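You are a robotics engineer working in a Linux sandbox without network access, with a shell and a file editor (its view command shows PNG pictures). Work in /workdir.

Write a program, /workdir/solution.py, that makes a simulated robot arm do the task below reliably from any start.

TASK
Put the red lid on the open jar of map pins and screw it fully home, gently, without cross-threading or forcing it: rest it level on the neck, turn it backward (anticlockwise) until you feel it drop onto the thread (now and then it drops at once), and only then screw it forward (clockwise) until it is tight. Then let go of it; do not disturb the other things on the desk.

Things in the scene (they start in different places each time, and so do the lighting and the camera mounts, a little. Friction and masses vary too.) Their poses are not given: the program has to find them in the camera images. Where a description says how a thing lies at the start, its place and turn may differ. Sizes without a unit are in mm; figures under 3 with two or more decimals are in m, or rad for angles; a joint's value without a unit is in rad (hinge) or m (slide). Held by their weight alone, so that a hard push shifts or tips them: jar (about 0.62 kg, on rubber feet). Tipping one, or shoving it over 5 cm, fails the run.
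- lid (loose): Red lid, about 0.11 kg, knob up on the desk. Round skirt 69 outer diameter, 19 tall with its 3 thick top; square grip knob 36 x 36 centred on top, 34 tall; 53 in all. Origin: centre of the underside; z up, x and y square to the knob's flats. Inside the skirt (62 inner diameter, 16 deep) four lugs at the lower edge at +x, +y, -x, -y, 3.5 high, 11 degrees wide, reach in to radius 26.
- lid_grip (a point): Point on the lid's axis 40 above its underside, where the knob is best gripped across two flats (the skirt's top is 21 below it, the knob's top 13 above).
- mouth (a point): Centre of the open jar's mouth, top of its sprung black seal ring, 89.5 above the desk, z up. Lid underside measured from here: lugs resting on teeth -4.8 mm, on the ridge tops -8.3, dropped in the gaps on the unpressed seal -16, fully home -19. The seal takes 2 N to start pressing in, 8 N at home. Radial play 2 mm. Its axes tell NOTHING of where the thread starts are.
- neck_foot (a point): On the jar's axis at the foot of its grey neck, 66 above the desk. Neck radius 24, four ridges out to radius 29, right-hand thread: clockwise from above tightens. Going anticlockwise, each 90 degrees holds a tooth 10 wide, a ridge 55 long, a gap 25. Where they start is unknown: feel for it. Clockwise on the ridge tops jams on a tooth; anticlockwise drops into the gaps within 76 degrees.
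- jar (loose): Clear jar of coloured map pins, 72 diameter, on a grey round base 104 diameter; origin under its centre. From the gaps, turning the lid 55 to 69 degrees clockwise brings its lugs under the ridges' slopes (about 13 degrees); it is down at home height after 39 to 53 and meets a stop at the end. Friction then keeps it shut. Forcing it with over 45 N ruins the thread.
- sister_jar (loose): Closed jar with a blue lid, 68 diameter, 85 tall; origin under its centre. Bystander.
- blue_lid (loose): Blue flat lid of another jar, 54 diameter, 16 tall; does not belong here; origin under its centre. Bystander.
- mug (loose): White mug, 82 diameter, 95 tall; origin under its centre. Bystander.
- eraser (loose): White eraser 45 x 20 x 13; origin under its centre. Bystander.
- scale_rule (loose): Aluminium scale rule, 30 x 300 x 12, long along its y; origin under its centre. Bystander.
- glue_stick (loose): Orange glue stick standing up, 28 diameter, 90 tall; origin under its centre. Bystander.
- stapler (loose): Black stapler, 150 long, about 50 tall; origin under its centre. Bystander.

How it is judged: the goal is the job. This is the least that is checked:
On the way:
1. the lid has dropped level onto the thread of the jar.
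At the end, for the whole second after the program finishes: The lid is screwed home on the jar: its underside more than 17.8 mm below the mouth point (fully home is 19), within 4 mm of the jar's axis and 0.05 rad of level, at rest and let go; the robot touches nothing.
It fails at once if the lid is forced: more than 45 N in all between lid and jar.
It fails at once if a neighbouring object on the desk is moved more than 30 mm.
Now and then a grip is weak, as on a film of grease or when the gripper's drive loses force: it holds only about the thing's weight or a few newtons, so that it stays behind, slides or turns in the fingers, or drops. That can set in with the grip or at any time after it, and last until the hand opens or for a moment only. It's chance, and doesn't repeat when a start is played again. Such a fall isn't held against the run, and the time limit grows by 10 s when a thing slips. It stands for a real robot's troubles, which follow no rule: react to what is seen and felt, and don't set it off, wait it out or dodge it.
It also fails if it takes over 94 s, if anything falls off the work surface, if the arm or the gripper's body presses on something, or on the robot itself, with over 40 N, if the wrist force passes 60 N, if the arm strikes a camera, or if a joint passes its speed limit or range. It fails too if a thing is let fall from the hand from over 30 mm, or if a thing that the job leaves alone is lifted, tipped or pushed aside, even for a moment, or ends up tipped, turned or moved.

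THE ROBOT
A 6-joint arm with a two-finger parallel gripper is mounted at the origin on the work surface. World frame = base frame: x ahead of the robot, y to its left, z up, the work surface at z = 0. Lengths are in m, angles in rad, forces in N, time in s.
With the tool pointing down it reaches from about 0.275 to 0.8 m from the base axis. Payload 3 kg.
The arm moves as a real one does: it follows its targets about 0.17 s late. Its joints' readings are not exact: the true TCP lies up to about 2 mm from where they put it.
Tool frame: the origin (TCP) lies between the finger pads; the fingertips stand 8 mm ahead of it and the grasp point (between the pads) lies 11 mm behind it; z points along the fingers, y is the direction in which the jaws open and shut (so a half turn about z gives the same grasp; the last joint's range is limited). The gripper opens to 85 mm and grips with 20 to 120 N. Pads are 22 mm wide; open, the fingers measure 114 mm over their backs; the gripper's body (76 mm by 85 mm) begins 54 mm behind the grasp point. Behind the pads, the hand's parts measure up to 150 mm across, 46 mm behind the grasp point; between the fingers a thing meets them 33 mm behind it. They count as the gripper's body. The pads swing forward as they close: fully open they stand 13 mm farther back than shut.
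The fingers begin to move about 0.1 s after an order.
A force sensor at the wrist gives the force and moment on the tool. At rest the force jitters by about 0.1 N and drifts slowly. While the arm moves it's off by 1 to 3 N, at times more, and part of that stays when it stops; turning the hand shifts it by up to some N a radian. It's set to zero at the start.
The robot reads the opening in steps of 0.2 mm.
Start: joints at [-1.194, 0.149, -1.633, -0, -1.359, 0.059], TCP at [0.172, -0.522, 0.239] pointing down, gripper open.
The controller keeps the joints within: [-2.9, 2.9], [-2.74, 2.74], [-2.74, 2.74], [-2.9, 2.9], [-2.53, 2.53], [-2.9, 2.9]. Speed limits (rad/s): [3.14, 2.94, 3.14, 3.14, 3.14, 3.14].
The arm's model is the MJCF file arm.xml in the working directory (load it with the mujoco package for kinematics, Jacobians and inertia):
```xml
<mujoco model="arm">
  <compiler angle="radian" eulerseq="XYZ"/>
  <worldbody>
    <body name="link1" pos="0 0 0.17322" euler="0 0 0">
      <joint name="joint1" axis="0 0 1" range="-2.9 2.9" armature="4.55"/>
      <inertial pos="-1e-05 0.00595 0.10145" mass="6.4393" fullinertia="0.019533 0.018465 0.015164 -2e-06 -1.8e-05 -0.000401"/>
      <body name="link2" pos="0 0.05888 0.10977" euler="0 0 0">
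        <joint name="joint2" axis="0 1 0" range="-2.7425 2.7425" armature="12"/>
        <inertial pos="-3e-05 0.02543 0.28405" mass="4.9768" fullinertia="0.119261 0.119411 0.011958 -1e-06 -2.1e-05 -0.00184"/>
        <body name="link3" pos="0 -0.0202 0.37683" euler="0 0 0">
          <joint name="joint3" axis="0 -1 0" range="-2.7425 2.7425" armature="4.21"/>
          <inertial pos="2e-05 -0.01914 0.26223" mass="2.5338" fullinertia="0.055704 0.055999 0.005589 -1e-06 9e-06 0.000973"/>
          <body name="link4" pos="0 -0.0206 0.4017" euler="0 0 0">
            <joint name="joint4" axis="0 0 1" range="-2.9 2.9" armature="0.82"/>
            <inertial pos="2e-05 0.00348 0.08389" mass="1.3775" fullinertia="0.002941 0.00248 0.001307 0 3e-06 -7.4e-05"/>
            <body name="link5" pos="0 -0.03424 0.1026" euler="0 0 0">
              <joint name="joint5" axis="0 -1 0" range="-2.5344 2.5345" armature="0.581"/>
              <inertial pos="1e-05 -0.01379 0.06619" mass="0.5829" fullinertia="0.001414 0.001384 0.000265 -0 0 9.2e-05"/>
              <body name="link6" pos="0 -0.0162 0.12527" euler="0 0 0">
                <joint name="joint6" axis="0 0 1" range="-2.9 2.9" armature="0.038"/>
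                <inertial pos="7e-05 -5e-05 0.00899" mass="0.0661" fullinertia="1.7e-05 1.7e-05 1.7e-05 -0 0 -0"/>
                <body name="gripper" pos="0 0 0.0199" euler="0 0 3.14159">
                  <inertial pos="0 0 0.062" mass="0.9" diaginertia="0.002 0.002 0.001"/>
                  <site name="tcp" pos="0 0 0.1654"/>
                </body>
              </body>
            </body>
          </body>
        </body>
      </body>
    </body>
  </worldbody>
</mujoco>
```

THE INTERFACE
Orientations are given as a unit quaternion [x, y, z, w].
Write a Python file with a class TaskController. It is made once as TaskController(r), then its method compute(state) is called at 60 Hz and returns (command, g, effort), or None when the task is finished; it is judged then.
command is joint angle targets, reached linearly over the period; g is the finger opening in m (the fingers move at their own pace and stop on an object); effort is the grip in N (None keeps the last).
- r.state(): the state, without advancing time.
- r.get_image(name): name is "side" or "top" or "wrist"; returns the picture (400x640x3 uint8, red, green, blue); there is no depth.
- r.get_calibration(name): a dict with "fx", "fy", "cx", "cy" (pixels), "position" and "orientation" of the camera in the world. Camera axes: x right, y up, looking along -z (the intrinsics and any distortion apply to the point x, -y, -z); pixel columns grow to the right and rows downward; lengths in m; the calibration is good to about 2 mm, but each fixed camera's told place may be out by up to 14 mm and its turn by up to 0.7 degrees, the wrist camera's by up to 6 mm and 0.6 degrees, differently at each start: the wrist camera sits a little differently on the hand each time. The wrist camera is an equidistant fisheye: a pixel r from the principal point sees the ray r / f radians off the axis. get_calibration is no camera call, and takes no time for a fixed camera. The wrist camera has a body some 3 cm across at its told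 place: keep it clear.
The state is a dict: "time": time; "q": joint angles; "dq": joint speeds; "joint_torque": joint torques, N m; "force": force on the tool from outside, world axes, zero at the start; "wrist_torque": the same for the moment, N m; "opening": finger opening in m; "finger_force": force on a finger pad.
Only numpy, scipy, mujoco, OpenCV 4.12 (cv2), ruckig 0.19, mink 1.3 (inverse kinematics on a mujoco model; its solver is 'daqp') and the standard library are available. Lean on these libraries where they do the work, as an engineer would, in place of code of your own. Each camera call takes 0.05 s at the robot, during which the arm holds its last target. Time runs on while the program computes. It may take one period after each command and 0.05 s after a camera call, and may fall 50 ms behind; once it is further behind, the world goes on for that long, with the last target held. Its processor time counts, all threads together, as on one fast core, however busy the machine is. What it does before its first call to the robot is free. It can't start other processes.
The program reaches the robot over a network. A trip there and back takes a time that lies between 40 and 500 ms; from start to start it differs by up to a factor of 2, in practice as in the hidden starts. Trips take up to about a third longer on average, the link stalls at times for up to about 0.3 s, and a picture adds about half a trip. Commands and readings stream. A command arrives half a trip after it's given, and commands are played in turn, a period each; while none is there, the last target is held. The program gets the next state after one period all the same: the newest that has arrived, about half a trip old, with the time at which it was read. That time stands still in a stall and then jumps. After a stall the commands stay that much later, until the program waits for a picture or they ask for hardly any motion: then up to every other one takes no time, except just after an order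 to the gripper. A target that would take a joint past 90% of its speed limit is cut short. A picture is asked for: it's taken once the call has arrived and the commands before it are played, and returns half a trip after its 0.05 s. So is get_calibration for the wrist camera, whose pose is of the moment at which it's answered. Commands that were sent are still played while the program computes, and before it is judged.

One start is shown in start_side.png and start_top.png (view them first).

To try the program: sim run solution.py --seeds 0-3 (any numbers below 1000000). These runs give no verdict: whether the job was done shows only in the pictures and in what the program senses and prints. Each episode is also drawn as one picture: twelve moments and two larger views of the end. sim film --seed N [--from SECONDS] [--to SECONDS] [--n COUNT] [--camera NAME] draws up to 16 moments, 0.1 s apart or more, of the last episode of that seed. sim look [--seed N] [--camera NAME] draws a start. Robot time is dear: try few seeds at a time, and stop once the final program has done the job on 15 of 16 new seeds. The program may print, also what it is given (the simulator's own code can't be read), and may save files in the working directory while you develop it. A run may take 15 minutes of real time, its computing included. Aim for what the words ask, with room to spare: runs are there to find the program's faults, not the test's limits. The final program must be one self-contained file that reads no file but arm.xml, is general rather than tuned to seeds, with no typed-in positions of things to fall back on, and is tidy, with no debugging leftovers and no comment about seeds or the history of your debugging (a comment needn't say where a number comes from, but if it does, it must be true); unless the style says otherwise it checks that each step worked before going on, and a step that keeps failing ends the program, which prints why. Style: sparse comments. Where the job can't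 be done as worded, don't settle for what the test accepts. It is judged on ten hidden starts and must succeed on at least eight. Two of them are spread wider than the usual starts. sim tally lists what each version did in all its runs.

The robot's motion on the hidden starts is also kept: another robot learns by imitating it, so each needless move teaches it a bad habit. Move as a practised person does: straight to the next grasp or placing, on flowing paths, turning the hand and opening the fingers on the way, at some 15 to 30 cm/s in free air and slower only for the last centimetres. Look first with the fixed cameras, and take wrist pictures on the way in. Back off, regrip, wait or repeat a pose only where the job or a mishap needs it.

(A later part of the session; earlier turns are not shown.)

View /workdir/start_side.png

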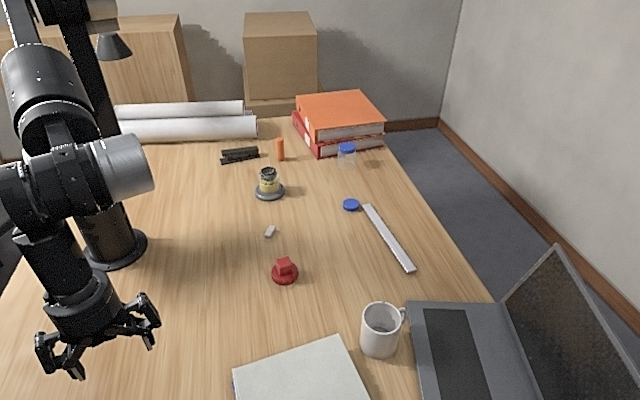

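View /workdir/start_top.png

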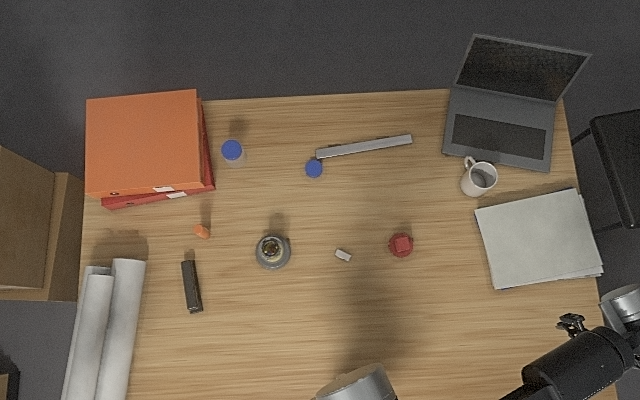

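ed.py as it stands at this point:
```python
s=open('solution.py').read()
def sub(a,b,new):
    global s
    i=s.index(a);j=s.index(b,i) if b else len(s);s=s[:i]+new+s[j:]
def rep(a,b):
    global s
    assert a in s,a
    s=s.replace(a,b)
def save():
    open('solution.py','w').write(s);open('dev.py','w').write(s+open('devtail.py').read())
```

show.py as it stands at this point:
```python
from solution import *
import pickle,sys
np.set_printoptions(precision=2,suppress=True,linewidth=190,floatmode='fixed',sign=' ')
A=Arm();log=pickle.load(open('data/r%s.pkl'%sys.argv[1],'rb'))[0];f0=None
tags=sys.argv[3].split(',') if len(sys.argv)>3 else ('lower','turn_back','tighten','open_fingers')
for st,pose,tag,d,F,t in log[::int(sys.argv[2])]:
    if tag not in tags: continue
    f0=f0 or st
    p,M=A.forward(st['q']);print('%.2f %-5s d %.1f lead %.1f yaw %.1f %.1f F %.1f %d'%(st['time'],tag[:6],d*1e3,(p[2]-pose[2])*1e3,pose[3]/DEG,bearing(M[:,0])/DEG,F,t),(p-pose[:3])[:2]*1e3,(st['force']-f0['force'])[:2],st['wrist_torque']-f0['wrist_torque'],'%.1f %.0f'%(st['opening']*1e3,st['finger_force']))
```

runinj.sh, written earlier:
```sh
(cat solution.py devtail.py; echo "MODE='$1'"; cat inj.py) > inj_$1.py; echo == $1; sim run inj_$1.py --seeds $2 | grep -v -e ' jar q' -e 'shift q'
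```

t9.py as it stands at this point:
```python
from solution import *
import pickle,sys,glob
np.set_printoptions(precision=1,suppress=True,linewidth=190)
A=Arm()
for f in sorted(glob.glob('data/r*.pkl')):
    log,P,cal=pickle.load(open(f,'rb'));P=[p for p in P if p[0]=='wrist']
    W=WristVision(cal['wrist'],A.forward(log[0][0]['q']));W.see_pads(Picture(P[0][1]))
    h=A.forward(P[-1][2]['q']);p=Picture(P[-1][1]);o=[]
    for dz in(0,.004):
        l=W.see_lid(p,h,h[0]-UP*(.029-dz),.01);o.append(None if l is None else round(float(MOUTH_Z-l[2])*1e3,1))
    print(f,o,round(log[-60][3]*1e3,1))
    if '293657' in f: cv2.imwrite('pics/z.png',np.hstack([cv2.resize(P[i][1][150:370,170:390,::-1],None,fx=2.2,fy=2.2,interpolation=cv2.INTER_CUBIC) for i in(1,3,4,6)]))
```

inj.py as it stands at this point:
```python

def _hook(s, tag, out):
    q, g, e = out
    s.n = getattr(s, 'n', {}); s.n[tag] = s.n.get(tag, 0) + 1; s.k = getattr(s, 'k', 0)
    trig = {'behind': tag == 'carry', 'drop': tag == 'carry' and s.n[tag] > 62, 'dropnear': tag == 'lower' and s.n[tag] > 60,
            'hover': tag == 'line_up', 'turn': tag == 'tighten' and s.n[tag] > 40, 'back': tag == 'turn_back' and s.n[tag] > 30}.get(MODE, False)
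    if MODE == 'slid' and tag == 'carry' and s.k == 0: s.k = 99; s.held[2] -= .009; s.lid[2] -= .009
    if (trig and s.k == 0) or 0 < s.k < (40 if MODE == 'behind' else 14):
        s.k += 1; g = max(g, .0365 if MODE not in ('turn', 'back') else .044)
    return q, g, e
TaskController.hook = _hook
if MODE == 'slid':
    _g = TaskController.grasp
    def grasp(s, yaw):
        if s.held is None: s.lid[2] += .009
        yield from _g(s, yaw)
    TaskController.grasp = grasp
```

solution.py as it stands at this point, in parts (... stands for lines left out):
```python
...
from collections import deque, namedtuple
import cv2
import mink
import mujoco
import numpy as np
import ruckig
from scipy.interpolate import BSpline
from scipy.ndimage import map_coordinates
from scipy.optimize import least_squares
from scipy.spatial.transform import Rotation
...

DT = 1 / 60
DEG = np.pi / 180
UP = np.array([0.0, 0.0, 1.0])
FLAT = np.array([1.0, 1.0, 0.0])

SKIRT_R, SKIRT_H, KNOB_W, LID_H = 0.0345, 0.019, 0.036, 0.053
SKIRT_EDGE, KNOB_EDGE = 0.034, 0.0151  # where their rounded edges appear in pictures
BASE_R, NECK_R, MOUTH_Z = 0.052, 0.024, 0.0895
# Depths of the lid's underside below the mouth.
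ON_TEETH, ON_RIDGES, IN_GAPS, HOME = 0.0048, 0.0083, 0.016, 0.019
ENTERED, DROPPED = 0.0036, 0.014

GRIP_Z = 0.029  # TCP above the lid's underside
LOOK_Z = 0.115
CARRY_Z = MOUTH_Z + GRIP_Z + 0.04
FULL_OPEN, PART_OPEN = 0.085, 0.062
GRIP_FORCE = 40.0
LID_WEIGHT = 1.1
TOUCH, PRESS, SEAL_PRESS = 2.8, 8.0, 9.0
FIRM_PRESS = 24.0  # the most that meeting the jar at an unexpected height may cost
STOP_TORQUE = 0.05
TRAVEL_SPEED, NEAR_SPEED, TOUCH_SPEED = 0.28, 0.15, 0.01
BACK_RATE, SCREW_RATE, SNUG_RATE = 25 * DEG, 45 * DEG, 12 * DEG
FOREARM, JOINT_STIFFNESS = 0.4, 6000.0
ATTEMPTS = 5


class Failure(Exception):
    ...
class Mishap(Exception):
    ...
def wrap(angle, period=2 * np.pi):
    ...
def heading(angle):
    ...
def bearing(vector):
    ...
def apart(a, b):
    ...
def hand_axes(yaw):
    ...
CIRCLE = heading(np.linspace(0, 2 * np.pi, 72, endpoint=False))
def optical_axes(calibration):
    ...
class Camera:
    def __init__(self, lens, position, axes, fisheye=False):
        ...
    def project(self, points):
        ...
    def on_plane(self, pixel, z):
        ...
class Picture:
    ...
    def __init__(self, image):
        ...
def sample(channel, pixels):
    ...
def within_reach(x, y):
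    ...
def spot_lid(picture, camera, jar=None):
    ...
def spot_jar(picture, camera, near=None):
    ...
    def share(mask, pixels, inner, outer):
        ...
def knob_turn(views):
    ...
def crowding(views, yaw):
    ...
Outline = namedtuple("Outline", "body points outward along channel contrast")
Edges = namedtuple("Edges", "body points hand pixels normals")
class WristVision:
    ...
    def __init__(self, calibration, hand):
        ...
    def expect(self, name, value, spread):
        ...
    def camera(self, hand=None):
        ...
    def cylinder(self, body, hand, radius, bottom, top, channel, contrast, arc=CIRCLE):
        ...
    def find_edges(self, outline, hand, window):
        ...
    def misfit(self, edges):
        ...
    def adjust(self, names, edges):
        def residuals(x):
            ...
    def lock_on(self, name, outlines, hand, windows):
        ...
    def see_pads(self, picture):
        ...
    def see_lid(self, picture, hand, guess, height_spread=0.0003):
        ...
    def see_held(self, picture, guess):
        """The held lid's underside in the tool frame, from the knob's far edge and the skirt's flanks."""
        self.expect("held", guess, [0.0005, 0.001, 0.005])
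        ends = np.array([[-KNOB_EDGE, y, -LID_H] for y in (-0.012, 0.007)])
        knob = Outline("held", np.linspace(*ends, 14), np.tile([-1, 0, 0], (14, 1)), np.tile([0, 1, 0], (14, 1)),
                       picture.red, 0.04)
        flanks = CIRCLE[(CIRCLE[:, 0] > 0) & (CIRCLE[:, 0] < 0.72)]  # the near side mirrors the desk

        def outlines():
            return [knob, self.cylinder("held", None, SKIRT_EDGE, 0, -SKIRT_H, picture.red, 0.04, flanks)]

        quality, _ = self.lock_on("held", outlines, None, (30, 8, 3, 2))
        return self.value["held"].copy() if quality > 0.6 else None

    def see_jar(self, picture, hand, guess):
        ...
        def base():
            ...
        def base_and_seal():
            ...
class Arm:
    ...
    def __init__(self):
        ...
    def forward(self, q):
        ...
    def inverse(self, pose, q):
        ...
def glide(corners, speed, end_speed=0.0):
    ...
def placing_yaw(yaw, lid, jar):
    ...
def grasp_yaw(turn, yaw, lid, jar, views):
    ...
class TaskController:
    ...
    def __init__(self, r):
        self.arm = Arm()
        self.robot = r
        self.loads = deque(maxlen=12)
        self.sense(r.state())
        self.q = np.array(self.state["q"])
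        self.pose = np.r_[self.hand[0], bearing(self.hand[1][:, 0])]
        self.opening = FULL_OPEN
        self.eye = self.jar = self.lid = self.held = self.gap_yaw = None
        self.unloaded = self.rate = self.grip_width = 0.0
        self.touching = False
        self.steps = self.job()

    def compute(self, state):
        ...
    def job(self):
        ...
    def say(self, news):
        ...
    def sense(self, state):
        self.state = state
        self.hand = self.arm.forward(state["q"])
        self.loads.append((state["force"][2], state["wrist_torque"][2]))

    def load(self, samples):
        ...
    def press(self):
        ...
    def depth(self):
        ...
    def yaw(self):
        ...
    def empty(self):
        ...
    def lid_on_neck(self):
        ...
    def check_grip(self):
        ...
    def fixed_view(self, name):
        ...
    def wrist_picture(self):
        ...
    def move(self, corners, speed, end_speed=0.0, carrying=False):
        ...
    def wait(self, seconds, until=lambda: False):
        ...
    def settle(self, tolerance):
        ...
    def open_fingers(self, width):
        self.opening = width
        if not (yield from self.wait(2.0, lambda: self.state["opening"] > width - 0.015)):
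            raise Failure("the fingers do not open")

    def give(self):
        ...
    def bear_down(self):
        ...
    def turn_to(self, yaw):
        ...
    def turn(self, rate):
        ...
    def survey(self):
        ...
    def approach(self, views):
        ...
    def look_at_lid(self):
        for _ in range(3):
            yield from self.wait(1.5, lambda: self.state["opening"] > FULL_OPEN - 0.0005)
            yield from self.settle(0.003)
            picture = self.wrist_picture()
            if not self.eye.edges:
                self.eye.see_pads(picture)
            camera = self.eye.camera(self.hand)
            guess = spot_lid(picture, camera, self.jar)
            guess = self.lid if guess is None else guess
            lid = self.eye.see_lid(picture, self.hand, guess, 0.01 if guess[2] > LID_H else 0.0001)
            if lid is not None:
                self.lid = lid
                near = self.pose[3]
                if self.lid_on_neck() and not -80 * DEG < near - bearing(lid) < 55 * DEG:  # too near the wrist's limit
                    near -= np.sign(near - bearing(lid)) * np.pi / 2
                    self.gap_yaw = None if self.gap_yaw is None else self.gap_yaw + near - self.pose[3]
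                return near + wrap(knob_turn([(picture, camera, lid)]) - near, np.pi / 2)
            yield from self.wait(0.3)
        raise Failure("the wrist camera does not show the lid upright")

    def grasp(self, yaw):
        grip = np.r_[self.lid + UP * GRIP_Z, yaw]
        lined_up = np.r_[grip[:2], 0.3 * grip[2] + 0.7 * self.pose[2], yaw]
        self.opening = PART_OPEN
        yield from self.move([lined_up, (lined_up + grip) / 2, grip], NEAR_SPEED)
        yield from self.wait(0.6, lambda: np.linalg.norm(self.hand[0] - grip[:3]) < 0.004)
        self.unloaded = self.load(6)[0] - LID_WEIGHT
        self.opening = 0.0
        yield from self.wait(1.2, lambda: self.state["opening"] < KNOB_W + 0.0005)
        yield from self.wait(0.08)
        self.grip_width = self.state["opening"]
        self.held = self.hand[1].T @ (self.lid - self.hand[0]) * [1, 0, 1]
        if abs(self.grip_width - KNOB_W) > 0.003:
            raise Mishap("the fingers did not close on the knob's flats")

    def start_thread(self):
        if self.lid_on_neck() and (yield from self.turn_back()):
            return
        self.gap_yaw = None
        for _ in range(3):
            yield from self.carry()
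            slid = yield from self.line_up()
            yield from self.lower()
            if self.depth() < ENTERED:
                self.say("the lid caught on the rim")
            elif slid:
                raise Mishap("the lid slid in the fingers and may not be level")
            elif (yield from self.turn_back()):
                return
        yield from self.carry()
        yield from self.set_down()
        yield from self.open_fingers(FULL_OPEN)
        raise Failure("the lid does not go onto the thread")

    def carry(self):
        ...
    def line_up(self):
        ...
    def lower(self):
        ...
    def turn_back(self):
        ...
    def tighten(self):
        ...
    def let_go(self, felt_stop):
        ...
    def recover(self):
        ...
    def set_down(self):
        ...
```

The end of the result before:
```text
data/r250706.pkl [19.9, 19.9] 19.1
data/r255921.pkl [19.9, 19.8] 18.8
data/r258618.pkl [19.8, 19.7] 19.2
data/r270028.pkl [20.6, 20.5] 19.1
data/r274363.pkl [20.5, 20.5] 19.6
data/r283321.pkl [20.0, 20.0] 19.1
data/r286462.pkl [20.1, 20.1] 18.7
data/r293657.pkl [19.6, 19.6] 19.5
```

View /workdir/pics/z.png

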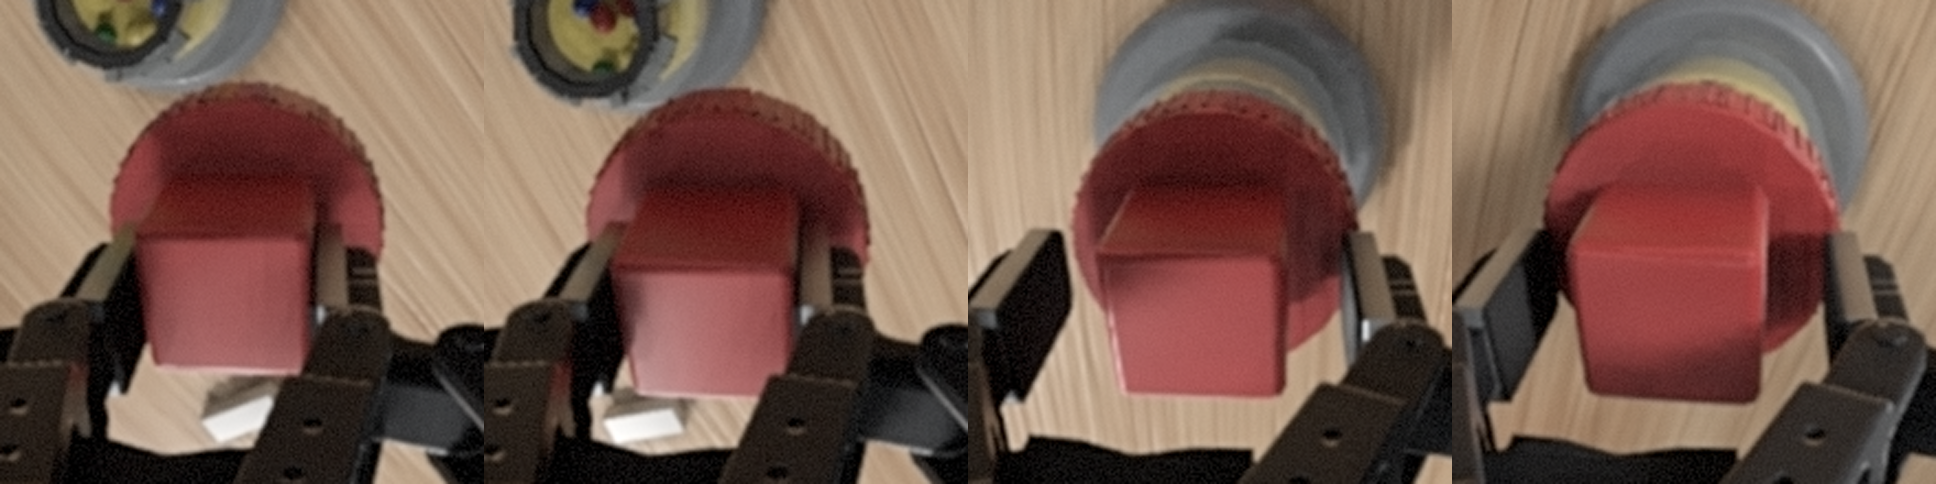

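```bash
cd /workdir; cat > t10.py <<'E'
import pickle,sys,glob
src=open('solution.py').read()
for name,reps in (('flank',[]),('all',[("CIRCLE[:, 0] < 0.72","CIRCLE[:, 0] < 2")])):
  s=src.replace("[0.0005, 0.001, 0.005]","[0.003, 0.001, 0.01]").replace("= 0.034, 0.0151","= 0.0338, 0.0151")
  for a,b in reps:s=s.replace(a,b)
  exec(s);np.set_printoptions(precision=1,suppress=True,linewidth=190);A=Arm();print(name)
  for f in sorted(glob.glob('data/r*.pkl')):
    log,P,cal=pickle.load(open(f,'rb'));P=[p for p in P if p[0]=='wrist']
    W=WristVision(cal['wrist'],A.forward(log[0][0]['q']));W.see_pads(Picture(P[0][1]))
    h=A.forward(P[-1][2]['q'])
    print(f,[W.see_held(Picture(p[1]),np.array([0,0,.0296]))*1e3 for p in P if p[2]['opening']<.04],round((MOUTH_Z-W.see_lid(Picture(P[-1][1]),h,h[0]-UP*.029,.01)[2])*1e3,1))
E
python t10.py; sed -n '/^class TaskController/,$p' solution.py | grep -n "unloaded\|def "
```

```text
flank
data/r250706.pkl [array([ 0.6,  0.1, 29.4])] 19.1
data/r255921.pkl [array([ 0.3, -0. , 29.5])] 19.0
data/r258618.pkl [array([ 1.1,  0.2, 28.9])] 19.0
data/r270028.pkl [array([-1. ,  0.3, 29.1])] 19.8
data/r274363.pkl [array([-0. ,  0.4, 28.8])] 19.7
data/r283321.pkl [array([-0.4, -0.2, 29.8])] 19.2
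data/r286462.pkl [array([ 1.1, -0.1, 29.4])] 19.3
data/r293657.pkl [array([ 0.4, -0. , 38.9]), array([ 0.5,  0.3, 30. ])] 18.9
all
data/r250706.pkl [array([ 0.6,  0. , 29.5])] 19.1
data/r255921.pkl [array([ 0.2, -0.1, 29.6])] 19.0
data/r258618.pkl [array([ 0.9,  0. , 29. ])] 19.0
data/r270028.pkl [array([-0.9,  0.3, 28.9])] 19.8
data/r274363.pkl [array([-0.2,  0.3, 29. ])] 19.7
data/r283321.pkl [array([-0.4, -0.3, 29.9])] 19.2
data/r286462.pkl [array([ 1. , -0.1, 29.6])] 19.3
data/r293657.pkl [array([ 0. , -0.2, 39.4]), array([ 0.6,  0.2, 29.9])] 18.9
4:    def __init__(self, r):
13:        self.unloaded = self.rate = self.grip_width = 0.0
17:    def compute(self, state):
29:    def job(self):
43:    def say(self, news):
48:    def sense(self, state):
53:    def load(self, samples):
56:    def press(self):
57:        return self.load(3)[0] - self.unloaded
59:    def depth(self):
62:    def yaw(self):
65:    def empty(self):
68:    def lid_on_neck(self):
71:    def check_grip(self):
77:    def fixed_view(self, name):
81:    def wrist_picture(self):
88:    def move(self, corners, speed, end_speed=0.0, carrying=False):
98:    def wait(self, seconds, until=lambda: False):
105:    def settle(self, tolerance):
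109:    def open_fingers(self, width):
114:    def give(self):
118:    def bear_down(self):
133:    def turn_to(self, yaw):
138:    def turn(self, rate):
146:    def survey(self):
156:    def approach(self, views):
166:    def look_at_lid(self):
187:    def grasp(self, yaw):
193:        self.unloaded = self.load(6)[0] - LID_WEIGHT
202:    def start_thread(self):
221:    def carry(self):
231:    def line_up(self):
255:    def lower(self):
262:        self.unloaded = self.load(12)[0]
272:            self.unloaded = self.load(12)[0]
284:    def turn_back(self):
312:    def tighten(self):
334:    def let_go(self, felt_stop):
346:    def recover(self):
369:    def set_down(self):
374:        self.unloaded = self.load(12)[0]
```

```bash
cd /workdir; python - <<'E'
from ed import *
rep("= 0.034, 0.0151","= 0.0338, 0.0151")
rep("[0.0005, 0.001, 0.005]","[0.0015, 0.001, 0.008]")
rep("flanks = CIRCLE[(CIRCLE[:, 0] > 0) & (CIRCLE[:, 0] < 0.72)]  # the near side mirrors the desk","near_half = CIRCLE[CIRCLE[:, 0] > 0]")
rep("0.04, flanks)","0.04, near_half)");rep("the skirt's flanks","the skirt's near half")
rep("STOP_TORQUE = 0.05","STOP_STEP, TOOTH_STEP, STOP_TORQUE = 0.055, 0.09, 0.14")
rep("self.unloaded = self.rate = self.grip_width = 0.0","self.unloaded = np.zeros(2)\n        self.rate = self.grip_width = 0.0")
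rep('''(state["force"][2], state["wrist_torque"][2]))
''','''(state["force"][2], state["wrist_torque"][2]))
        self.squeeze.append(state["finger_force"])
''')
rep("self.loads = deque(maxlen=12)","self.loads, self.squeeze = deque(maxlen=12), deque(maxlen=10)")
rep('''    def load(self, samples):
''','''    def load(self, samples):
        """Mean force along and moment about the vertical."""
''')
rep("self.load(3)[0] - self.unloaded","self.load(3)[0] - self.unloaded[0]")
rep("self.unloaded = self.load(6)[0] - LID_WEIGHT","self.unloaded = self.load(6) - [LID_WEIGHT, 0]")
rep("self.unloaded = self.load(12)[0]","self.unloaded = self.load(12)")
sub("    def check_grip","    def fixed_view",'''    def check_grip(self, supported=False):
        if self.empty():
            raise Mishap("the lid slipped out of the fingers")
        if self.state["opening"] > self.grip_width + 0.002:
            raise Mishap("the lid turned in the fingers")
        if supported and max(self.squeeze) < GRIP_FORCE / 4:
            raise Mishap("the grip went weak")

''')
rep('''        yield from self.wait(0.08)
''','''        yield from self.wait(0.3, lambda: self.squeeze[-3] > GRIP_FORCE / 2)
''')
rep('''            raise Mishap("the fingers did not close on the knob's flats")
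''','''            raise Mishap("the fingers did not close on the knob's flats")
        self.check_grip(supported=True)
''')
rep("np.linalg.norm(self.hand[0] - grip[:3]) < 0.004","np.linalg.norm(self.hand[0] - grip[:3]) < 0.003")
sub("                near = self.pose[3]\n","                return near +",'''                near = self.pose[3]
                wrist = (near if self.gap_yaw is None else self.gap_yaw) - bearing(lid)
                if self.lid_on_neck() and not -62 * DEG < wrist < 58 * DEG:  # no room left to screw
                    quarter = np.sign(wrist) * np.pi / 2
                    near -= quarter
                    self.gap_yaw = None if self.gap_yaw is None else self.gap_yaw - quarter
''')
sub("    def turn_back","    def set_down",'''    def turn_back(self):
        """Turn anticlockwise under light pressure; return whether the lugs dropped into the gaps."""
        if self.gap_yaw is not None and self.depth() > DROPPED:
            return True
        start = self.pose[3]
        last_on_teeth = -np.inf
        recent = deque(maxlen=50)
        self.rate = 0.0
        for _ in range(round(14 / DT)):
            self.check_grip(supported=True)
            self.bear_down()
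            depth, yaw = self.depth(), self.pose[3]
            recent.append(self.load(5)[1])
            if depth > HOME + 0.002 or (self.press() > TOUCH + 1.5 and ON_RIDGES + 0.0018 < depth < DROPPED):
                raise Mishap("the lid has shifted in the fingers")
            if self.touching and depth > DROPPED:
                self.gap_yaw = yaw
                self.say(f"dropped onto the thread after {(yaw - start) / DEG:.0f} degrees backward")
                return True
            if self.rate > 0 and np.median(recent) - recent[-1] > TOOTH_STEP:
                raise Mishap("the lid will turn no further back")
            if yaw - start > 100 * DEG:
                break
            if self.touching and depth < (ON_TEETH + ON_RIDGES) / 2:
                last_on_teeth = yaw
            past_teeth = yaw - last_on_teeth  # no gap can come soon after a tooth
            if self.touching:
                self.turn(SCREW_RATE if 0 < past_teeth < 35 * DEG else BACK_RATE)
            else:
                self.turn(BACK_RATE if past_teeth < 30 * DEG and depth < ON_RIDGES + 0.001 else 0.0)
            yield
        self.say("the lid did not drop onto the thread")
        return False

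    def tighten(self):
        """Press the seal in and turn clockwise; return whether the torque stepped up at the thread's stop."""
        start = self.yaw()
        recent = deque(maxlen=50)
        self.rate = 0.0
        for _ in range(round(10 / DT)):
            self.check_grip(supported=True)
            if self.depth() > HOME + 0.0025:
                raise Mishap("the lid has shifted in the fingers")
            if self.pose[2] > self.hand[0][2] - FIRM_PRESS * self.give():
                self.pose[2] -= np.clip(0.0003 * (SEAL_PRESS - self.press()), 0, 0.002) * DT
            turned, torque = self.gap_yaw - self.yaw(), self.load(5)[1]
            if start - self.yaw() > 1.5 * DEG:
                recent.append(torque)
            if len(recent) > 20:
                blocked = torque - np.median(recent) > STOP_STEP
            else:
                blocked = torque - self.unloaded[1] > STOP_TORQUE
            if blocked and turned > 52 * DEG:
                self.turn_to(0.7 * self.pose[3] + 0.3 * self.yaw())
                self.say(f"tight after {turned / DEG:.0f} degrees forward")
                return True
            if turned > 90 * DEG:  # longer than the thread, so the jar is turning along
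                break
            to_go = 54 * DEG - (self.gap_yaw - self.pose[3])
            # Without pressure from above, the thread's slope would drag the jar round.
            self.turn(-np.clip(SNUG_RATE + 4 * to_go, SNUG_RATE, SCREW_RATE) if self.press() > TOUCH + 1 else 0.0)
            yield
        self.say("the thread's stop was not felt")
        return False

    def let_go(self, felt_stop):
        """Open, check that the thread holds the lid down against the sprung seal, and lift clear."""
        yield from self.wait(0.1)
        yield from self.open_fingers(PART_OPEN)
        lid = self.eye.see_lid(self.wrist_picture(), self.hand, self.hand[0] + self.hand[1] @ self.held, 0.01)
        depth = self.depth() if lid is None else MOUTH_Z - lid[2]
        if depth < HOME - (0.0012 if felt_stop else 0.0006):
            self.gap_yaw = self.yaw() + 20 * DEG  # at best the lugs are at the start of the slopes
            raise Mishap("the lid did not stay down")
        self.say(f"the lid is {1000 * depth:.1f} mm below the mouth" + (" by feel alone" if lid is None else ""))
        yield from self.move([self.pose + [0, 0, 0.06, 0]], NEAR_SPEED)

    def recover(self):
        """Leave the lid resting on something, find it again and return the yaw to grasp it with."""
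        if not self.empty():
            underside = self.hand[0] + self.hand[1] @ self.held
            if apart(underside, self.jar) < 0.012 and underside[2] < MOUTH_Z + 0.003:
                self.lid = underside
            elif underside[2] > self.lid[2] + 0.005:
                yield from self.set_down()
            yield from self.open_fingers(FULL_OPEN)
            yield from self.move([self.pose + [0, 0, 0.02, 0]], NEAR_SPEED)
            return (yield from self.look_at_lid())
        self.gap_yaw = None
        self.opening = FULL_OPEN
        clear = CARRY_Z if apart(self.pose, self.jar) < 0.1 else LOOK_Z
        if self.pose[2] < clear - 0.01:
            yield from self.move([np.r_[self.pose[:2], clear, self.pose[3]]], NEAR_SPEED)
        yield from self.open_fingers(FULL_OPEN)
        for _ in range(2):
            yield from self.settle(0.003)
            for name in ("wrist", "top", "side"):
                view = (self.wrist_picture(), self.eye.camera(self.hand)) if name == "wrist" else self.fixed_view(name)
                lid = spot_lid(*view, self.jar)
                if lid is not None:
                    return (yield from self.approach([(*view, lid)]))
            yield from self.move([self.pose + [0, 0, 0.08, 0]], TRAVEL_SPEED)
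        raise Failure("no camera shows the lid upright and within reach")

''')
rep('self.state["opening"] > width - 0.015','self.state["opening"] > KNOB_W + 0.01')
save()
E
sed -i 's/\.0365 if MODE not in (.turn., .back.) else \.044/.0372 if MODE != "turn" else .044/' inj.py
for a in "dropnear 4" "turn 2" "slid 6" "hover 5" "back 7"; do bash runinj.sh $a; done
```

```text
== dropnear
seed 4: ran (22.26 s, 0.07 s of it while the program computed)
  peaks (forces smoothed over 0.04 s; joint_speed as a share of its limit): {'wrist_N': 38.13, 'joint_speed': 0.37}
  printed:
        lid q=0.81 [599.54 105.41   0.01] prior [597.54 102.16  -0.  ]
        held q=0.94 [ 0.75  0.04 29.08] prior [ 0.18  0.   29.71]
    9.6 s: the lid caught on the rim
        held q=0.96 [-0.05  0.18 39.71] prior [ 0.49 -0.05 29.71]
    13.3 s: the lid caught on the rim
        held q=0.94 [-0.06  0.17 39.74] prior [-0.05  0.18 39.71]
    17.1 s: the lid caught on the rim
    20.9 s: giving up, the lid does not go onto the thread
    log 258618
       peakF {'lower': 2.0, 'turn_back': 0.0, 'tighten': 0.0}
seed 4 drawn, picture: /workdir/pics/film_28_4.png
1 run
== turn
seed 2: ran (22.77 s, 0.07 s of it while the program computed)
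  peaks (forces smoothed over 0.04 s; joint_speed as a share of its limit): {'wrist_N': 14.67, 'joint_speed': 0.26}
  printed:
        lid q=0.79 [510.71 125.39  -0.01] prior [512.87 122.06  -0.  ]
        held q=0.98 [-0.03  0.08 29.05] prior [-0.14  0.   29.33]
    13.9 s: dropped onto the thread after 28 degrees backward
    14.7 s: the lid turned in the fingers
        lid q=0.71 [495.89 -96.9   73.55] prior [ 497.67 -103.69   81.2 ]
    20.1 s: tight after 60 degrees forward
        lid q=0.57 [495.95 -97.01  69.87] prior [495.21 -96.96  70.21]
    20.6 s: the lid is 19.6 mm below the mouth
    log 274363
       peakF {'lower': 1.3, 'turn_back': 9.1, 'tighten': 8.8}
seed 2 drawn, picture: /workdir/pics/film_29_2.png
1 run
== slid
seed 6: ran (29.98 s, 0.06 s of it while the program computed)
  peaks (forces smoothed over 0.04 s; joint_speed as a share of its limit): {'wrist_N': 13.39, 'joint_speed': 0.39}
  printed:
        lid q=0.74 [ 585.93 -136.34    0.02] prior [ 588.66 -134.01   -0.  ]
        held q=0.96 [ 0.93  0.23 38.08] prior [-0.25 -0.   20.6 ]
    10.6 s: the lid slid in the fingers and may not be level
        lid q=0.79 [528.3  248.92  85.8 ] prior [529.43 249.92  81.2 ]
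    13.6 s: the grip went weak
        lid q=0.76 [528.37 250.02  83.8 ] prior [530.04 250.88  81.2 ]
    20.1 s: the lid has shifted in the fingers
        lid q=0.72 [528.55 248.61  73.98] prior [524.55 253.93  81.2 ]
    24.1 s: dropped onto the thread after 0 degrees backward
    27.2 s: tight after 64 degrees forward
        lid q=0.53 [529.73 247.29  70.65] prior [527.63 247.29  69.92]
    27.8 s: the lid is 18.9 mm below the mouth
    log 293657
       peakF {'lower': 1.5, 'turn_back': 9.6, 'tighten': 8.7}
seed 6 drawn, picture: /workdir/pics/film_30_6.png
1 run
== hover
seed 5: ran (24.92 s, 0.06 s of it while the program computed)
  peaks (forces smoothed over 0.04 s; joint_speed as a share of its limit): {'wrist_N': 13.18, 'joint_speed': 0.25}
  printed:
        lid q=0.90 [ 670.03 -251.21    0.01] prior [ 672.44 -252.91   -0.  ]
    8.8 s: the lid slipped out of the fingers
        lid q=0.88 [525.32 189.93   0.  ] prior [528.59 191.47  -0.  ]
        held q=0.90 [-0.21  0.26 28.33] prior [-0.55 -0.   29.64]
    19.8 s: dropped onto the thread after 36 degrees backward
    22.1 s: tight after 60 degrees forward
        lid q=0.61 [540.88 314.11  70.52] prior [540.1  314.    69.74]
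    22.7 s: the lid is 19.0 mm below the mouth
    log 270028
       peakF {'lower': 2.4, 'turn_back': 7.3, 'tighten': 9.4}
seed 5 drawn, picture: /workdir/pics/film_31_5.png
1 run
== back
seed 7: ran (24.64 s, 0.06 s of it while the program computed)
  peaks (forces smoothed over 0.04 s; joint_speed as a share of its limit): {'wrist_N': 10.15, 'joint_speed': 0.25}
  printed:
        lid q=0.76 [588.34 214.01   0.02] prior [588.51 210.09  -0.  ]
        held q=0.84 [ 0.35  0.07 29.71] prior [ 0.01  0.   29.64]
    12.9 s: the grip went weak
        lid q=0.72 [ 457.34 -251.14   81.88] prior [ 458.29 -253.63   81.2 ]
    19.2 s: dropped onto the thread after 60 degrees backward
    21.8 s: tight after 63 degrees forward
        lid q=0.69 [ 457.71 -251.4    70.48] prior [ 456.82 -250.93   70.  ]
    22.4 s: the lid is 19.0 mm below the mouth
    log 250706
       peakF {'lower': 2.2, 'turn_back': 10.6, 'tighten': 9.1}
seed 7 drawn, picture: /workdir/pics/film_32_7.png
1 run
```

```bash
cd /workdir; python show.py 258618 4 lower,carry,set_down | cut -c1-140 | awk '($1>9.1&&$1<10.3)||($1>12.3&&$1<13.8)||$1>19.8'; echo; python show.py 293657 10 turn_back | cut -c1-140 | awk '$1<14||$1>18.3||NR%4==0'; python - <<'E'
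import pickle,cv2,numpy as np
log,P,cal=pickle.load(open('data/r258618.pkl','rb'));P=[p for p in P if p[0]=='wrist']
cv2.imwrite('pics/z.png',np.hstack([cv2.resize(P[i][1][70:370,170:420,::-1],None,fx=2.2,fy=2.2,interpolation=cv2.INTER_CUBIC) for i in(1,2,3)]))
E
```

View /workdir/pics/z.png

```text
9.11 lower d -26.4 lead 14.4 yaw -64.0 -64.2 F 0.7 0 [ 0.82  1.20] [ 2.03 -2.19] [-0.10 -0.18 -0.01] 35.7 40
9.18 lower d -22.3 lead 12.9 yaw -64.0 -64.1 F 0.6 0 [ 0.36  0.27] [ 1.39 -1.75] [-0.10 -0.16 -0.00] 35.7 40
9.23 lower d -19.1 lead 11.8 yaw -64.0 -64.1 F 0.4 0 [ 0.17  0.07] [ 2.29 -2.11] [-0.08 -0.18 -0.01] 35.7 40
9.31 lower d -15.4 lead 9.8 yaw -64.0 -64.1 F 0.1 0 [ 0.09  0.07] [ 1.73 -1.90] [-0.10 -0.16 -0.01] 36.3 17
9.38 lower d -12.5 lead 8.5 yaw -64.0 -64.0 F 1.8 0 [ 0.12  0.06] [ 1.92 -1.80] [-0.08 -0.18 -0.01] 37.2 0
9.43 lower d -10.3 lead 7.5 yaw -64.0 -64.0 F 1.6 0 [ 0.14  0.07] [ 2.34 -0.84] [ 0.02 -0.31 -0.00] 37.2 0
9.51 lower d -7.8 lead 6.1 yaw -64.0 -64.0 F 1.8 0 [ 0.14  0.06] [ 1.89 -1.95] [-0.08 -0.17 -0.01] 37.2 0
9.57 carry d -6.5 lead 0.7 yaw -64.0 -64.0 F 17.8 1 [ 0.23  0.01] [-2.69 -1.49] [-0.08  0.91 -0.06] 35.3 41
9.64 carry d -6.3 lead -0.2 yaw -64.0 -64.0 F 32.8 1 [ 0.27  0.00] [-3.33 -1.01] [-0.07  1.12 -0.06] 35.3 41
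9.71 carry d -6.1 lead -2.7 yaw -64.0 -64.0 F 39.0 1 [ 0.40 -0.02] [-5.90 -0.88] [-0.07  1.74 -0.09] 35.3 42
9.78 carry d -6.1 lead -8.0 yaw -64.0 -64.0 F 38.9 1 [ 0.39 -0.02] [-5.63 -0.92] [-0.07  1.66 -0.08] 35.3 42
9.84 carry d -6.1 lead -16.3 yaw -64.0 -64.0 F 38.8 1 [ 0.39 -0.02] [-5.67 -0.86] [-0.07  1.68 -0.07] 35.3 42
9.90 carry d -6.1 lead -26.7 yaw -64.0 -64.0 F 38.9 1 [-0.57 -2.77] [-5.73 -0.96] [-0.06  1.68 -0.07] 35.3 42
9.96 carry d -6.3 lead -31.7 yaw -64.0 -64.0 F 31.2 1 [ -4.74 -13.70] [ 2.98 -1.37] [-0.04 -0.31 -0.04] 35.3 40
10.04 carry d -8.0 lead -31.2 yaw -64.0 -64.0 F -1.6 1 [-11.32 -26.11] [ 2.51 -3.32] [-0.41 -0.46  0.01] 35.1 40
10.11 carry d -13.9 lead -25.4 yaw -64.0 -64.1 F -1.9 1 [-17.62 -37.93] [ 0.69 -2.94] [-0.16 -0.12 -0.00] 35.1 40
10.18 carry d -23.3 lead -16.0 yaw -64.0 -64.4 F 0.1 1 [-19.22 -45.24] [ 0.97 -3.14] [-0.19 -0.12 -0.01] 35.1 40
10.24 carry d -31.3 lead -7.9 yaw -64.0 -64.5 F 0.9 1 [-16.25 -44.79] [ 2.06 -2.06] [-0.17 -0.19 -0.00] 35.1 40
12.38 lower d -4.1 lead 4.2 yaw -64.0 -64.0 F 0.2 0 [ 0.17  0.05] [ 1.90 -1.82] [-0.08 -0.16 -0.01] 35.1 40
12.47 lower d -2.4 lead 2.5 yaw -64.0 -64.0 F -0.0 0 [ 0.10  0.06] [ 1.89 -1.76] [-0.09 -0.20 -0.01] 35.1 40
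12.53 lower d -1.6 lead 1.7 yaw -64.0 -64.0 F 0.1 0 [ 0.05  0.06] [ 2.01 -1.89] [-0.07 -0.18 -0.01] 35.1 40
12.61 lower d -0.9 lead 1.6 yaw -64.0 -64.0 F 0.1 0 [ 0.08  0.06] [ 1.90 -1.47] [-0.09 -0.18 -0.01] 35.1 40
12.68 lower d -0.4 lead 1.6 yaw -64.0 -64.0 F 0.3 0 [ 0.08  0.06] [ 1.98 -1.51] [-0.08 -0.19  0.01] 35.1 40
12.73 lower d -0.1 lead 1.6 yaw -64.0 -64.0 F 0.4 0 [ 0.05  0.07] [ 1.92 -1.74] [-0.08 -0.19 -0.00] 35.1 40
12.81 lower d 0.3 lead 1.6 yaw -64.0 -64.0 F 0.5 0 [ 0.06  0.06] [ 1.96 -1.96] [-0.10 -0.18 -0.01] 35.1 40
12.88 lower d 0.7 lead 1.6 yaw -64.0 -64.0 F 0.3 0 [ 0.08  0.06] [ 1.87 -1.75] [-0.09 -0.18  0.01] 35.1 40
12.94 lower d 1.1 lead 1.6 yaw -64.0 -64.0 F 0.3 0 [ 0.05  0.06] [ 1.60 -1.95] [-0.09 -0.17  0.00] 35.1 40
13.00 lower d 1.5 lead 1.6 yaw -64.0 -64.0 F 0.5 0 [ 0.02  0.07] [ 1.87 -1.80] [-0.09 -0.18 -0.01] 35.1 40
13.07 lower d 1.9 lead 1.6 yaw -64.0 -64.0 F 0.3 0 [ 0.02  0.07] [ 1.84 -1.63] [-0.08 -0.16 -0.01] 35.1 40
13.12 lower d 2.3 lead 1.6 yaw -64.0 -64.0 F 0.3 0 [ 0.02  0.07] [ 1.86 -1.74] [-0.07 -0.17 -0.00] 35.1 40
13.20 lower d 2.7 lead 1.6 yaw -64.0 -64.0 F 0.5 0 [ 0.01  0.07] [ 1.93 -1.48] [-0.06 -0.19 -0.02] 35.1 40
13.27 lower d 3.1 lead 1.6 yaw -64.0 -64.0 F 1.9 0 [ 0.03  0.06] [ 1.45 -1.49] [-0.06 -0.10 -0.02] 35.1 41
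13.33 carry d 3.2 lead 0.6 yaw -64.0 -64.0 F 7.9 1 [ 0.07  0.05] [ 0.63 -1.30] [-0.04  0.11 -0.02] 35.1 41
13.40 carry d 3.2 lead -0.9 yaw -64.0 -64.0 F 10.7 1 [ 0.12  0.04] [-0.37 -1.34] [-0.05  0.38 -0.02] 35.1 41
13.47 carry d 3.3 lead -4.7 yaw -64.0 -64.0 F 12.7 1 [ 0.14  0.04] [-0.49 -1.23] [-0.03  0.44 -0.01] 35.1 42
13.54 carry d 3.3 lead -11.5 yaw -64.0 -64.0 F 12.7 1 [ 0.14  0.04] [-0.52 -1.17] [-0.04  0.44 -0.02] 35.1 42
13.60 carry d 3.3 lead -21.3 yaw -64.0 -64.0 F 12.7 1 [ 0.07 -0.15] [-0.60 -1.15] [-0.05  0.44 -0.03] 35.1 42
13.68 carry d 3.3 lead -29.5 yaw -64.0 -64.0 F 12.6 1 [-2.64 -7.97] [ 0.50 -1.07] [-0.02  0.18 -0.03] 35.1 42
13.73 carry d 3.1 lead -32.0 yaw -64.0 -64.0 F 5.8 1 [ -7.95 -20.16] [ 2.99 -1.96] [-0.11 -0.34 -0.02] 35.1 40
19.85 set_do d 76.7 lead 5.0 yaw -64.0 -63.9 F 0.7 1 [ 0.45  1.16] [ 1.58 -2.12] [-0.09 -0.18 -0.00] 35.1 40
19.92 set_do d 78.0 lead 4.7 yaw -64.0 -63.9 F 0.9 1 [ 0.24  1.11] [ 1.71 -1.61] [-0.07 -0.16 -0.01] 35.1 40
19.98 set_do d 79.3 lead 4.4 yaw -64.0 -63.9 F 0.4 1 [ 0.09  1.08] [ 2.03 -1.59] [-0.09 -0.18 -0.01] 35.1 40
20.05 set_do d 80.4 lead 4.3 yaw -64.0 -63.9 F 0.1 1 [-0.02  1.05] [ 2.14 -2.05] [-0.09 -0.19 -0.00] 35.1 40
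20.11 set_do d 81.4 lead 4.3 yaw -64.0 -63.9 F 0.3 1 [-0.07  1.04] [ 1.98 -1.66] [-0.10 -0.18 -0.01] 35.1 40
20.18 set_do d 82.4 lead 4.3 yaw -64.0 -63.9 F 0.7 1 [-0.10  1.03] [ 2.05 -1.66] [-0.08 -0.17 -0.01] 35.1 40
20.24 set_do d 83.4 lead 4.3 yaw -64.0 -63.9 F 0.6 1 [-0.12  1.03] [ 1.84 -1.66] [-0.09 -0.17 -0.01] 35.1 40
20.32 set_do d 84.6 lead 4.1 yaw -64.0 -63.9 F 0.7 1 [-0.14  1.02] [ 2.05 -2.15] [-0.09 -0.19 -0.01] 35.1 40
20.38 set_do d 85.6 lead 4.1 yaw -64.0 -63.9 F 0.6 1 [-0.16  1.02] [ 2.09 -1.62] [-0.07 -0.18 -0.02] 35.1 40
20.45 set_do d 86.6 lead 4.0 yaw -64.0 -63.9 F 0.5 1 [-0.17  1.02] [ 2.34 -1.45] [-0.07 -0.20 -0.02] 35.1 40
20.51 set_do d 87.5 lead 4.2 yaw -64.0 -63.9 F 0.7 1 [-0.17  1.02] [ 2.02 -1.59] [-0.07 -0.18 -0.01] 35.1 40

13.20 turn_b d 3.7 lead 0.7 yaw 54.1 54.0 F 6.1 1 [-0.04  0.56] [ 0.00  0.00] [ 0.00  0.00  0.00] 35.5 43
13.37 turn_b d 3.7 lead 0.7 yaw 57.7 54.0 F 4.7 1 [-0.04  0.55] [-0.13  0.48] [ 0.09 -0.03 -0.05] 35.5 41
13.53 turn_b d 3.8 lead 1.5 yaw 61.9 55.3 F 1.1 0 [-0.04  0.50] [ 0.10 -0.32] [-0.03 -0.08 -0.02] 35.9 5
16.47 turn_b d 5.7 lead 0.7 yaw 70.9 68.0 F 3.5 1 [ 0.34 -0.30] [ 0.97 -1.39] [-0.08 -0.18 -0.03] 36.3 41
17.05 turn_b d 5.7 lead 0.7 yaw 87.5 77.8 F 3.5 1 [ 0.60 -0.11] [ 0.47 -2.04] [-0.10  0.01 -0.05] 36.3 42
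17.82 turn_b d 6.1 lead 0.7 yaw 104.2 93.9 F 8.9 1 [ 0.48 -0.18] [ 0.96 -2.78] [-0.27 -0.04 -0.13] 36.3 43
18.31 turn_b d 6.1 lead 0.7 yaw 116.7 106.2 F 8.9 1 [ 0.45 -0.19] [ 1.78 -3.75] [-0.31 -0.12 -0.13] 36.3 42
18.49 turn_b d 6.1 lead 0.7 yaw 120.9 110.7 F 7.6 1 [ 0.44 -0.20] [ 2.47 -3.79] [-0.29 -0.19 -0.13] 36.3 42
18.65 turn_b d 6.2 lead 0.7 yaw 125.0 114.7 F 5.7 1 [ 0.42 -0.22] [ 3.22 -4.19] [-0.26 -0.23 -0.11] 36.3 42
18.82 turn_b d 6.5 lead 0.7 yaw 129.2 118.9 F 6.0 1 [ 0.33 -0.28] [ 4.13 -4.50] [-0.28 -0.39 -0.10] 36.3 42
18.98 turn_b d 7.5 lead 1.3 yaw 134.1 122.8 F 1.1 0 [-0.21 -0.55] [ 3.60 -3.64] [-0.10 -0.18 -0.08] 36.3 41
19.15 turn_b d 8.1 lead 0.7 yaw 138.2 127.2 F 1.0 0 [-0.45 -0.67] [ 3.93 -3.55] [-0.08 -0.22 -0.06] 36.3 41
19.30 turn_b d 8.8 lead 1.2 yaw 142.4 131.4 F 1.5 0 [-0.52 -0.64] [ 2.70 -1.24] [ 0.31  0.23 -0.12] 36.3 41
19.49 turn_b d 9.9 lead 2.0 yaw 143.7 136.4 F 1.5 0 [-0.80 -0.86] [ 4.28 -3.27] [-0.05 -0.08 -0.18] 36.3 42
19.66 turn_b d 10.2 lead 2.0 yaw 143.7 140.6 F 2.3 0 [-0.39 -0.65] [ 4.67 -3.48] [-0.16 -0.06 -0.17] 36.3 43
19.82 turn_b d 12.0 lead 2.0 yaw 143.7 143.0 F 2.0 0 [-0.25 -0.57] [ 5.13 -3.35] [-0.07 -0.20 -0.17] 36.3 43
19.99 turn_b d 12.9 lead 2.0 yaw 143.7 143.6 F 2.2 0 [-0.16 -0.52] [ 4.49 -3.57] [-0.17 -0.06 -0.15] 36.3 43
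```

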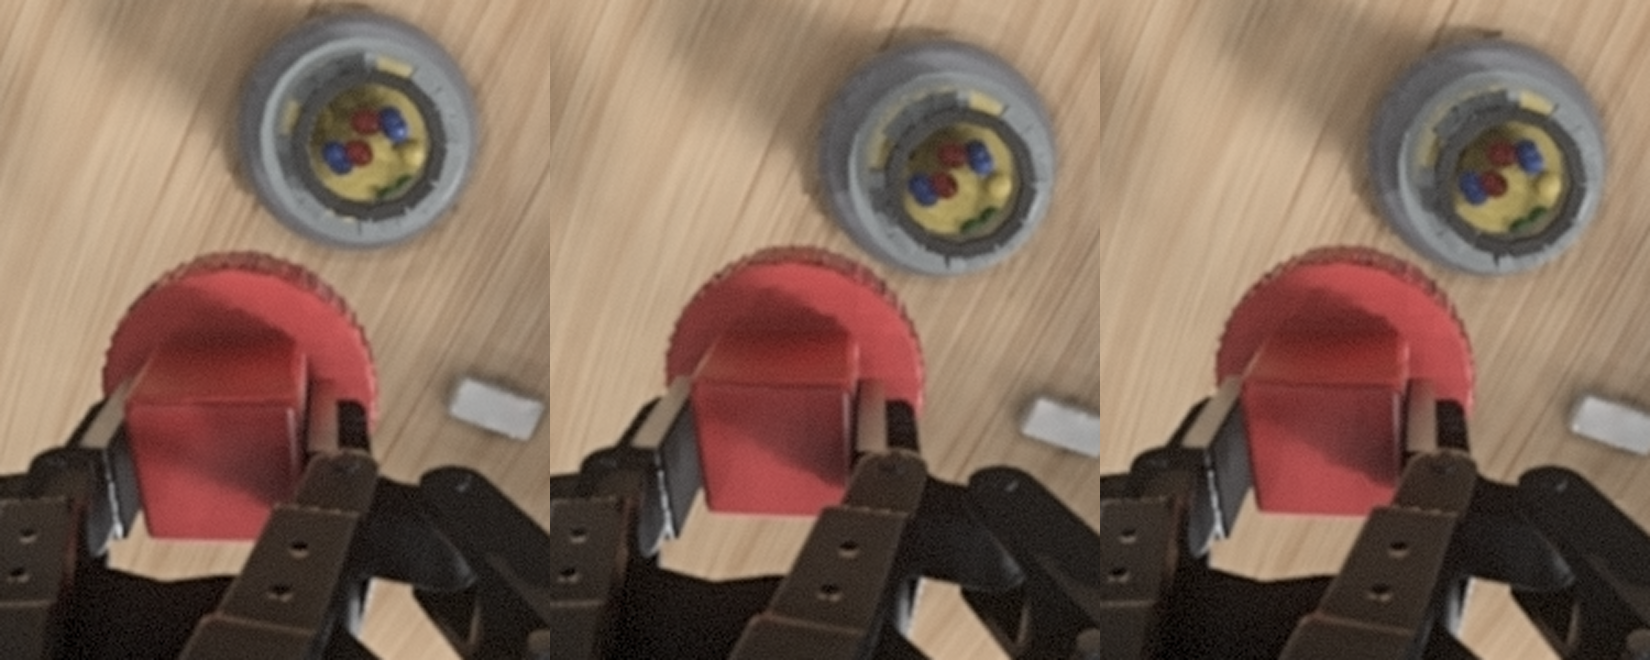

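```bash
cd /workdir; python - <<'E'
from ed import *
rep("ENTERED, DROPPED = 0.0036, 0.014","ENTERED, DROPPED = 0.003, 0.014")
rep('''            yield from self.lower()
            if self.depth() < ENTERED:
                self.say("the lid caught on the rim")
            elif slid:
                raise Mishap("the lid slid in the fingers and may not be level")
''','''            weakened = yield from self.lower()
            if slid or weakened or self.depth() < -0.002:
                raise Mishap("the lid slid in the fingers and may not be level")
            if self.depth() < ENTERED:
                self.say("the lid caught on the rim")
''')
sub("    def lower(self)","    def turn_back",'''    def lower(self):
        """Bring the lid down until it rests on the neck; return whether the grip weakened on the way."""
        yaw = self.pose[3]
        mouth = self.jar + UP * MOUTH_Z - hand_axes(yaw) @ self.held
        height = self.pose[2] - mouth[2]
        speed = 0.04
        yield from self.move([np.r_[mouth + UP * height * share, yaw] for share in (0.95, 0.55)],
                             NEAR_SPEED, speed, carrying=True)
        self.unloaded = self.load(12)
        for _ in range(round(4 / DT)):
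            self.check_grip()
            if self.weak() or self.press() > TOUCH + 1:  # the lid may hang lower than it was seen to
                self.pose[2] = self.hand[0][2]
                break
            height = self.pose[2] - mouth[2]
            if height < 0:
                break
            if height > 0.002 or apart(self.hand[0], mouth) < 0.001:
                self.pose[2] -= min(speed, TOUCH_SPEED + 1.6 * height) * DT
            yield
        if self.press() < TOUCH:
            self.unloaded = self.load(12)
        self.touching = weakened = False
        for _ in range(round(14 / DT)):
            self.check_grip()
            weakened |= self.weak()
            self.bear_down()
            if self.touching:
                return weakened
            if self.depth() > HOME + 0.008:
                break
            yield
        raise Mishap("no contact was felt with the jar")

''')
rep('''        if supported and max(self.squeeze) < GRIP_FORCE / 4:''','''        if supported and self.weak():''')
rep('''    def lid_on_neck''','''    def weak(self):
        return max(self.squeeze) < GRIP_FORCE / 4

    def lid_on_neck''')
rep("deque(maxlen=12), deque(maxlen=10)","deque(maxlen=12), deque(maxlen=4)")
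rep("self.squeeze[-3] > GRIP_FORCE / 2","min(self.squeeze) > GRIP_FORCE / 2")
rep("depth < (ON_TEETH + ON_RIDGES) / 2:","depth < (ON_TEETH + ON_RIDGES) / 2 and yaw - start < 32 * DEG:")
rep("< 0.012 and underside[2] < MOUTH_Z + 0.003:","< 0.012 and (underside[2] < MOUTH_Z or self.press() > TOUCH):")
rep('''                self.lid = lid
                near''','''                self.lid = lid
                for level in (ON_TEETH, ON_RIDGES):
                    if self.lid_on_neck() and abs(MOUTH_Z - level - lid[2]) < 0.0017:
                        self.lid[2] = MOUTH_Z - level
                near''')
save()
E
sed -i "s/'hover': tag/'fall': tag == 'lower' and s.n[tag] > 45, 'hover': tag/" inj.py
for a in "dropnear 4" "fall 0" "slid 3"; do bash runinj.sh $a; done
```

```text
== dropnear
seed 4: ran (21.07 s, 0.06 s of it while the program computed)
  peaks (forces smoothed over 0.04 s; joint_speed as a share of its limit): {'wrist_N': 14.72, 'joint_speed': 0.37}
  printed:
        lid q=0.79 [599.58 105.44   0.02] prior [597.54 102.15  -0.  ]
        held q=0.90 [ 0.85  0.13 29.  ] prior [ 0.2   0.   29.71]
    9.6 s: the lid slid in the fingers and may not be level
        lid q=0.71 [493.43 -78.19  85.48] prior [493.3  -79.53  81.2 ]
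    15.7 s: dropped onto the thread after 75 degrees backward
    18.3 s: tight after 64 degrees forward
        lid q=0.58 [494.31 -77.25  70.9 ] prior [492.68 -76.98  69.5 ]
    18.9 s: the lid is 18.6 mm below the mouth
    log 258618
       peakF {'lower': 1.4, 'turn_back': 11.8, 'tighten': 8.7}
seed 4 drawn, picture: /workdir/pics/film_33_4.png
1 run
== fall
seed 0: ran (20.89 s, 0.06 s of it while the program computed)
  peaks (forces smoothed over 0.04 s; joint_speed as a share of its limit): {'wrist_N': 9.19, 'joint_speed': 0.24}
  printed:
        lid q=0.72 [615.46 159.37  -0.  ] prior [619.11 157.26  -0.  ]
        held q=0.92 [-0.62  0.01 29.64] prior [-0.42  0.   29.64]
    9.3 s: the lid slid in the fingers and may not be level
        lid q=0.76 [ 680.94 -203.68   85.51] prior [ 682.01 -204.46   81.2 ]
    15.9 s: dropped onto the thread after 70 degrees backward
    18.2 s: tight after 60 degrees forward
        lid q=0.67 [ 681.76 -203.94   70.44] prior [ 681.14 -204.03   69.28]
    18.7 s: the lid is 19.1 mm below the mouth
    log 283321
       peakF {'lower': 1.9, 'turn_back': 8.4, 'tighten': 9.2}
seed 0 drawn, picture: /workdir/pics/film_34_0.png
1 run
== slid
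seed 3: ran (21.12 s, 0.06 s of it while the program computed)
  peaks (forces smoothed over 0.04 s; joint_speed as a share of its limit): {'wrist_N': 16.26, 'joint_speed': 0.25}
  printed:
        lid q=0.76 [ 525.62 -302.16    0.  ] prior [ 528.33 -304.98   -0.  ]
        held q=0.94 [ 0.25  0.05 38.06] prior [-0.58  0.   20.64]
    10.4 s: the lid slid in the fingers and may not be level
        lid q=0.75 [608.47 265.83  81.97] prior [611.35 266.05  81.2 ]
    16.2 s: dropped onto the thread after 50 degrees backward
    18.5 s: tight after 61 degrees forward
        lid q=0.58 [608.44 265.74  69.91] prior [608.16 265.34  68.89]
    19.0 s: the lid is 19.6 mm below the mouth
    log 286462
       peakF {'lower': 2.3, 'turn_back': 8.3, 'tighten': 8.9}
seed 3 drawn, picture: /workdir/pics/film_35_3.png
1 run
```

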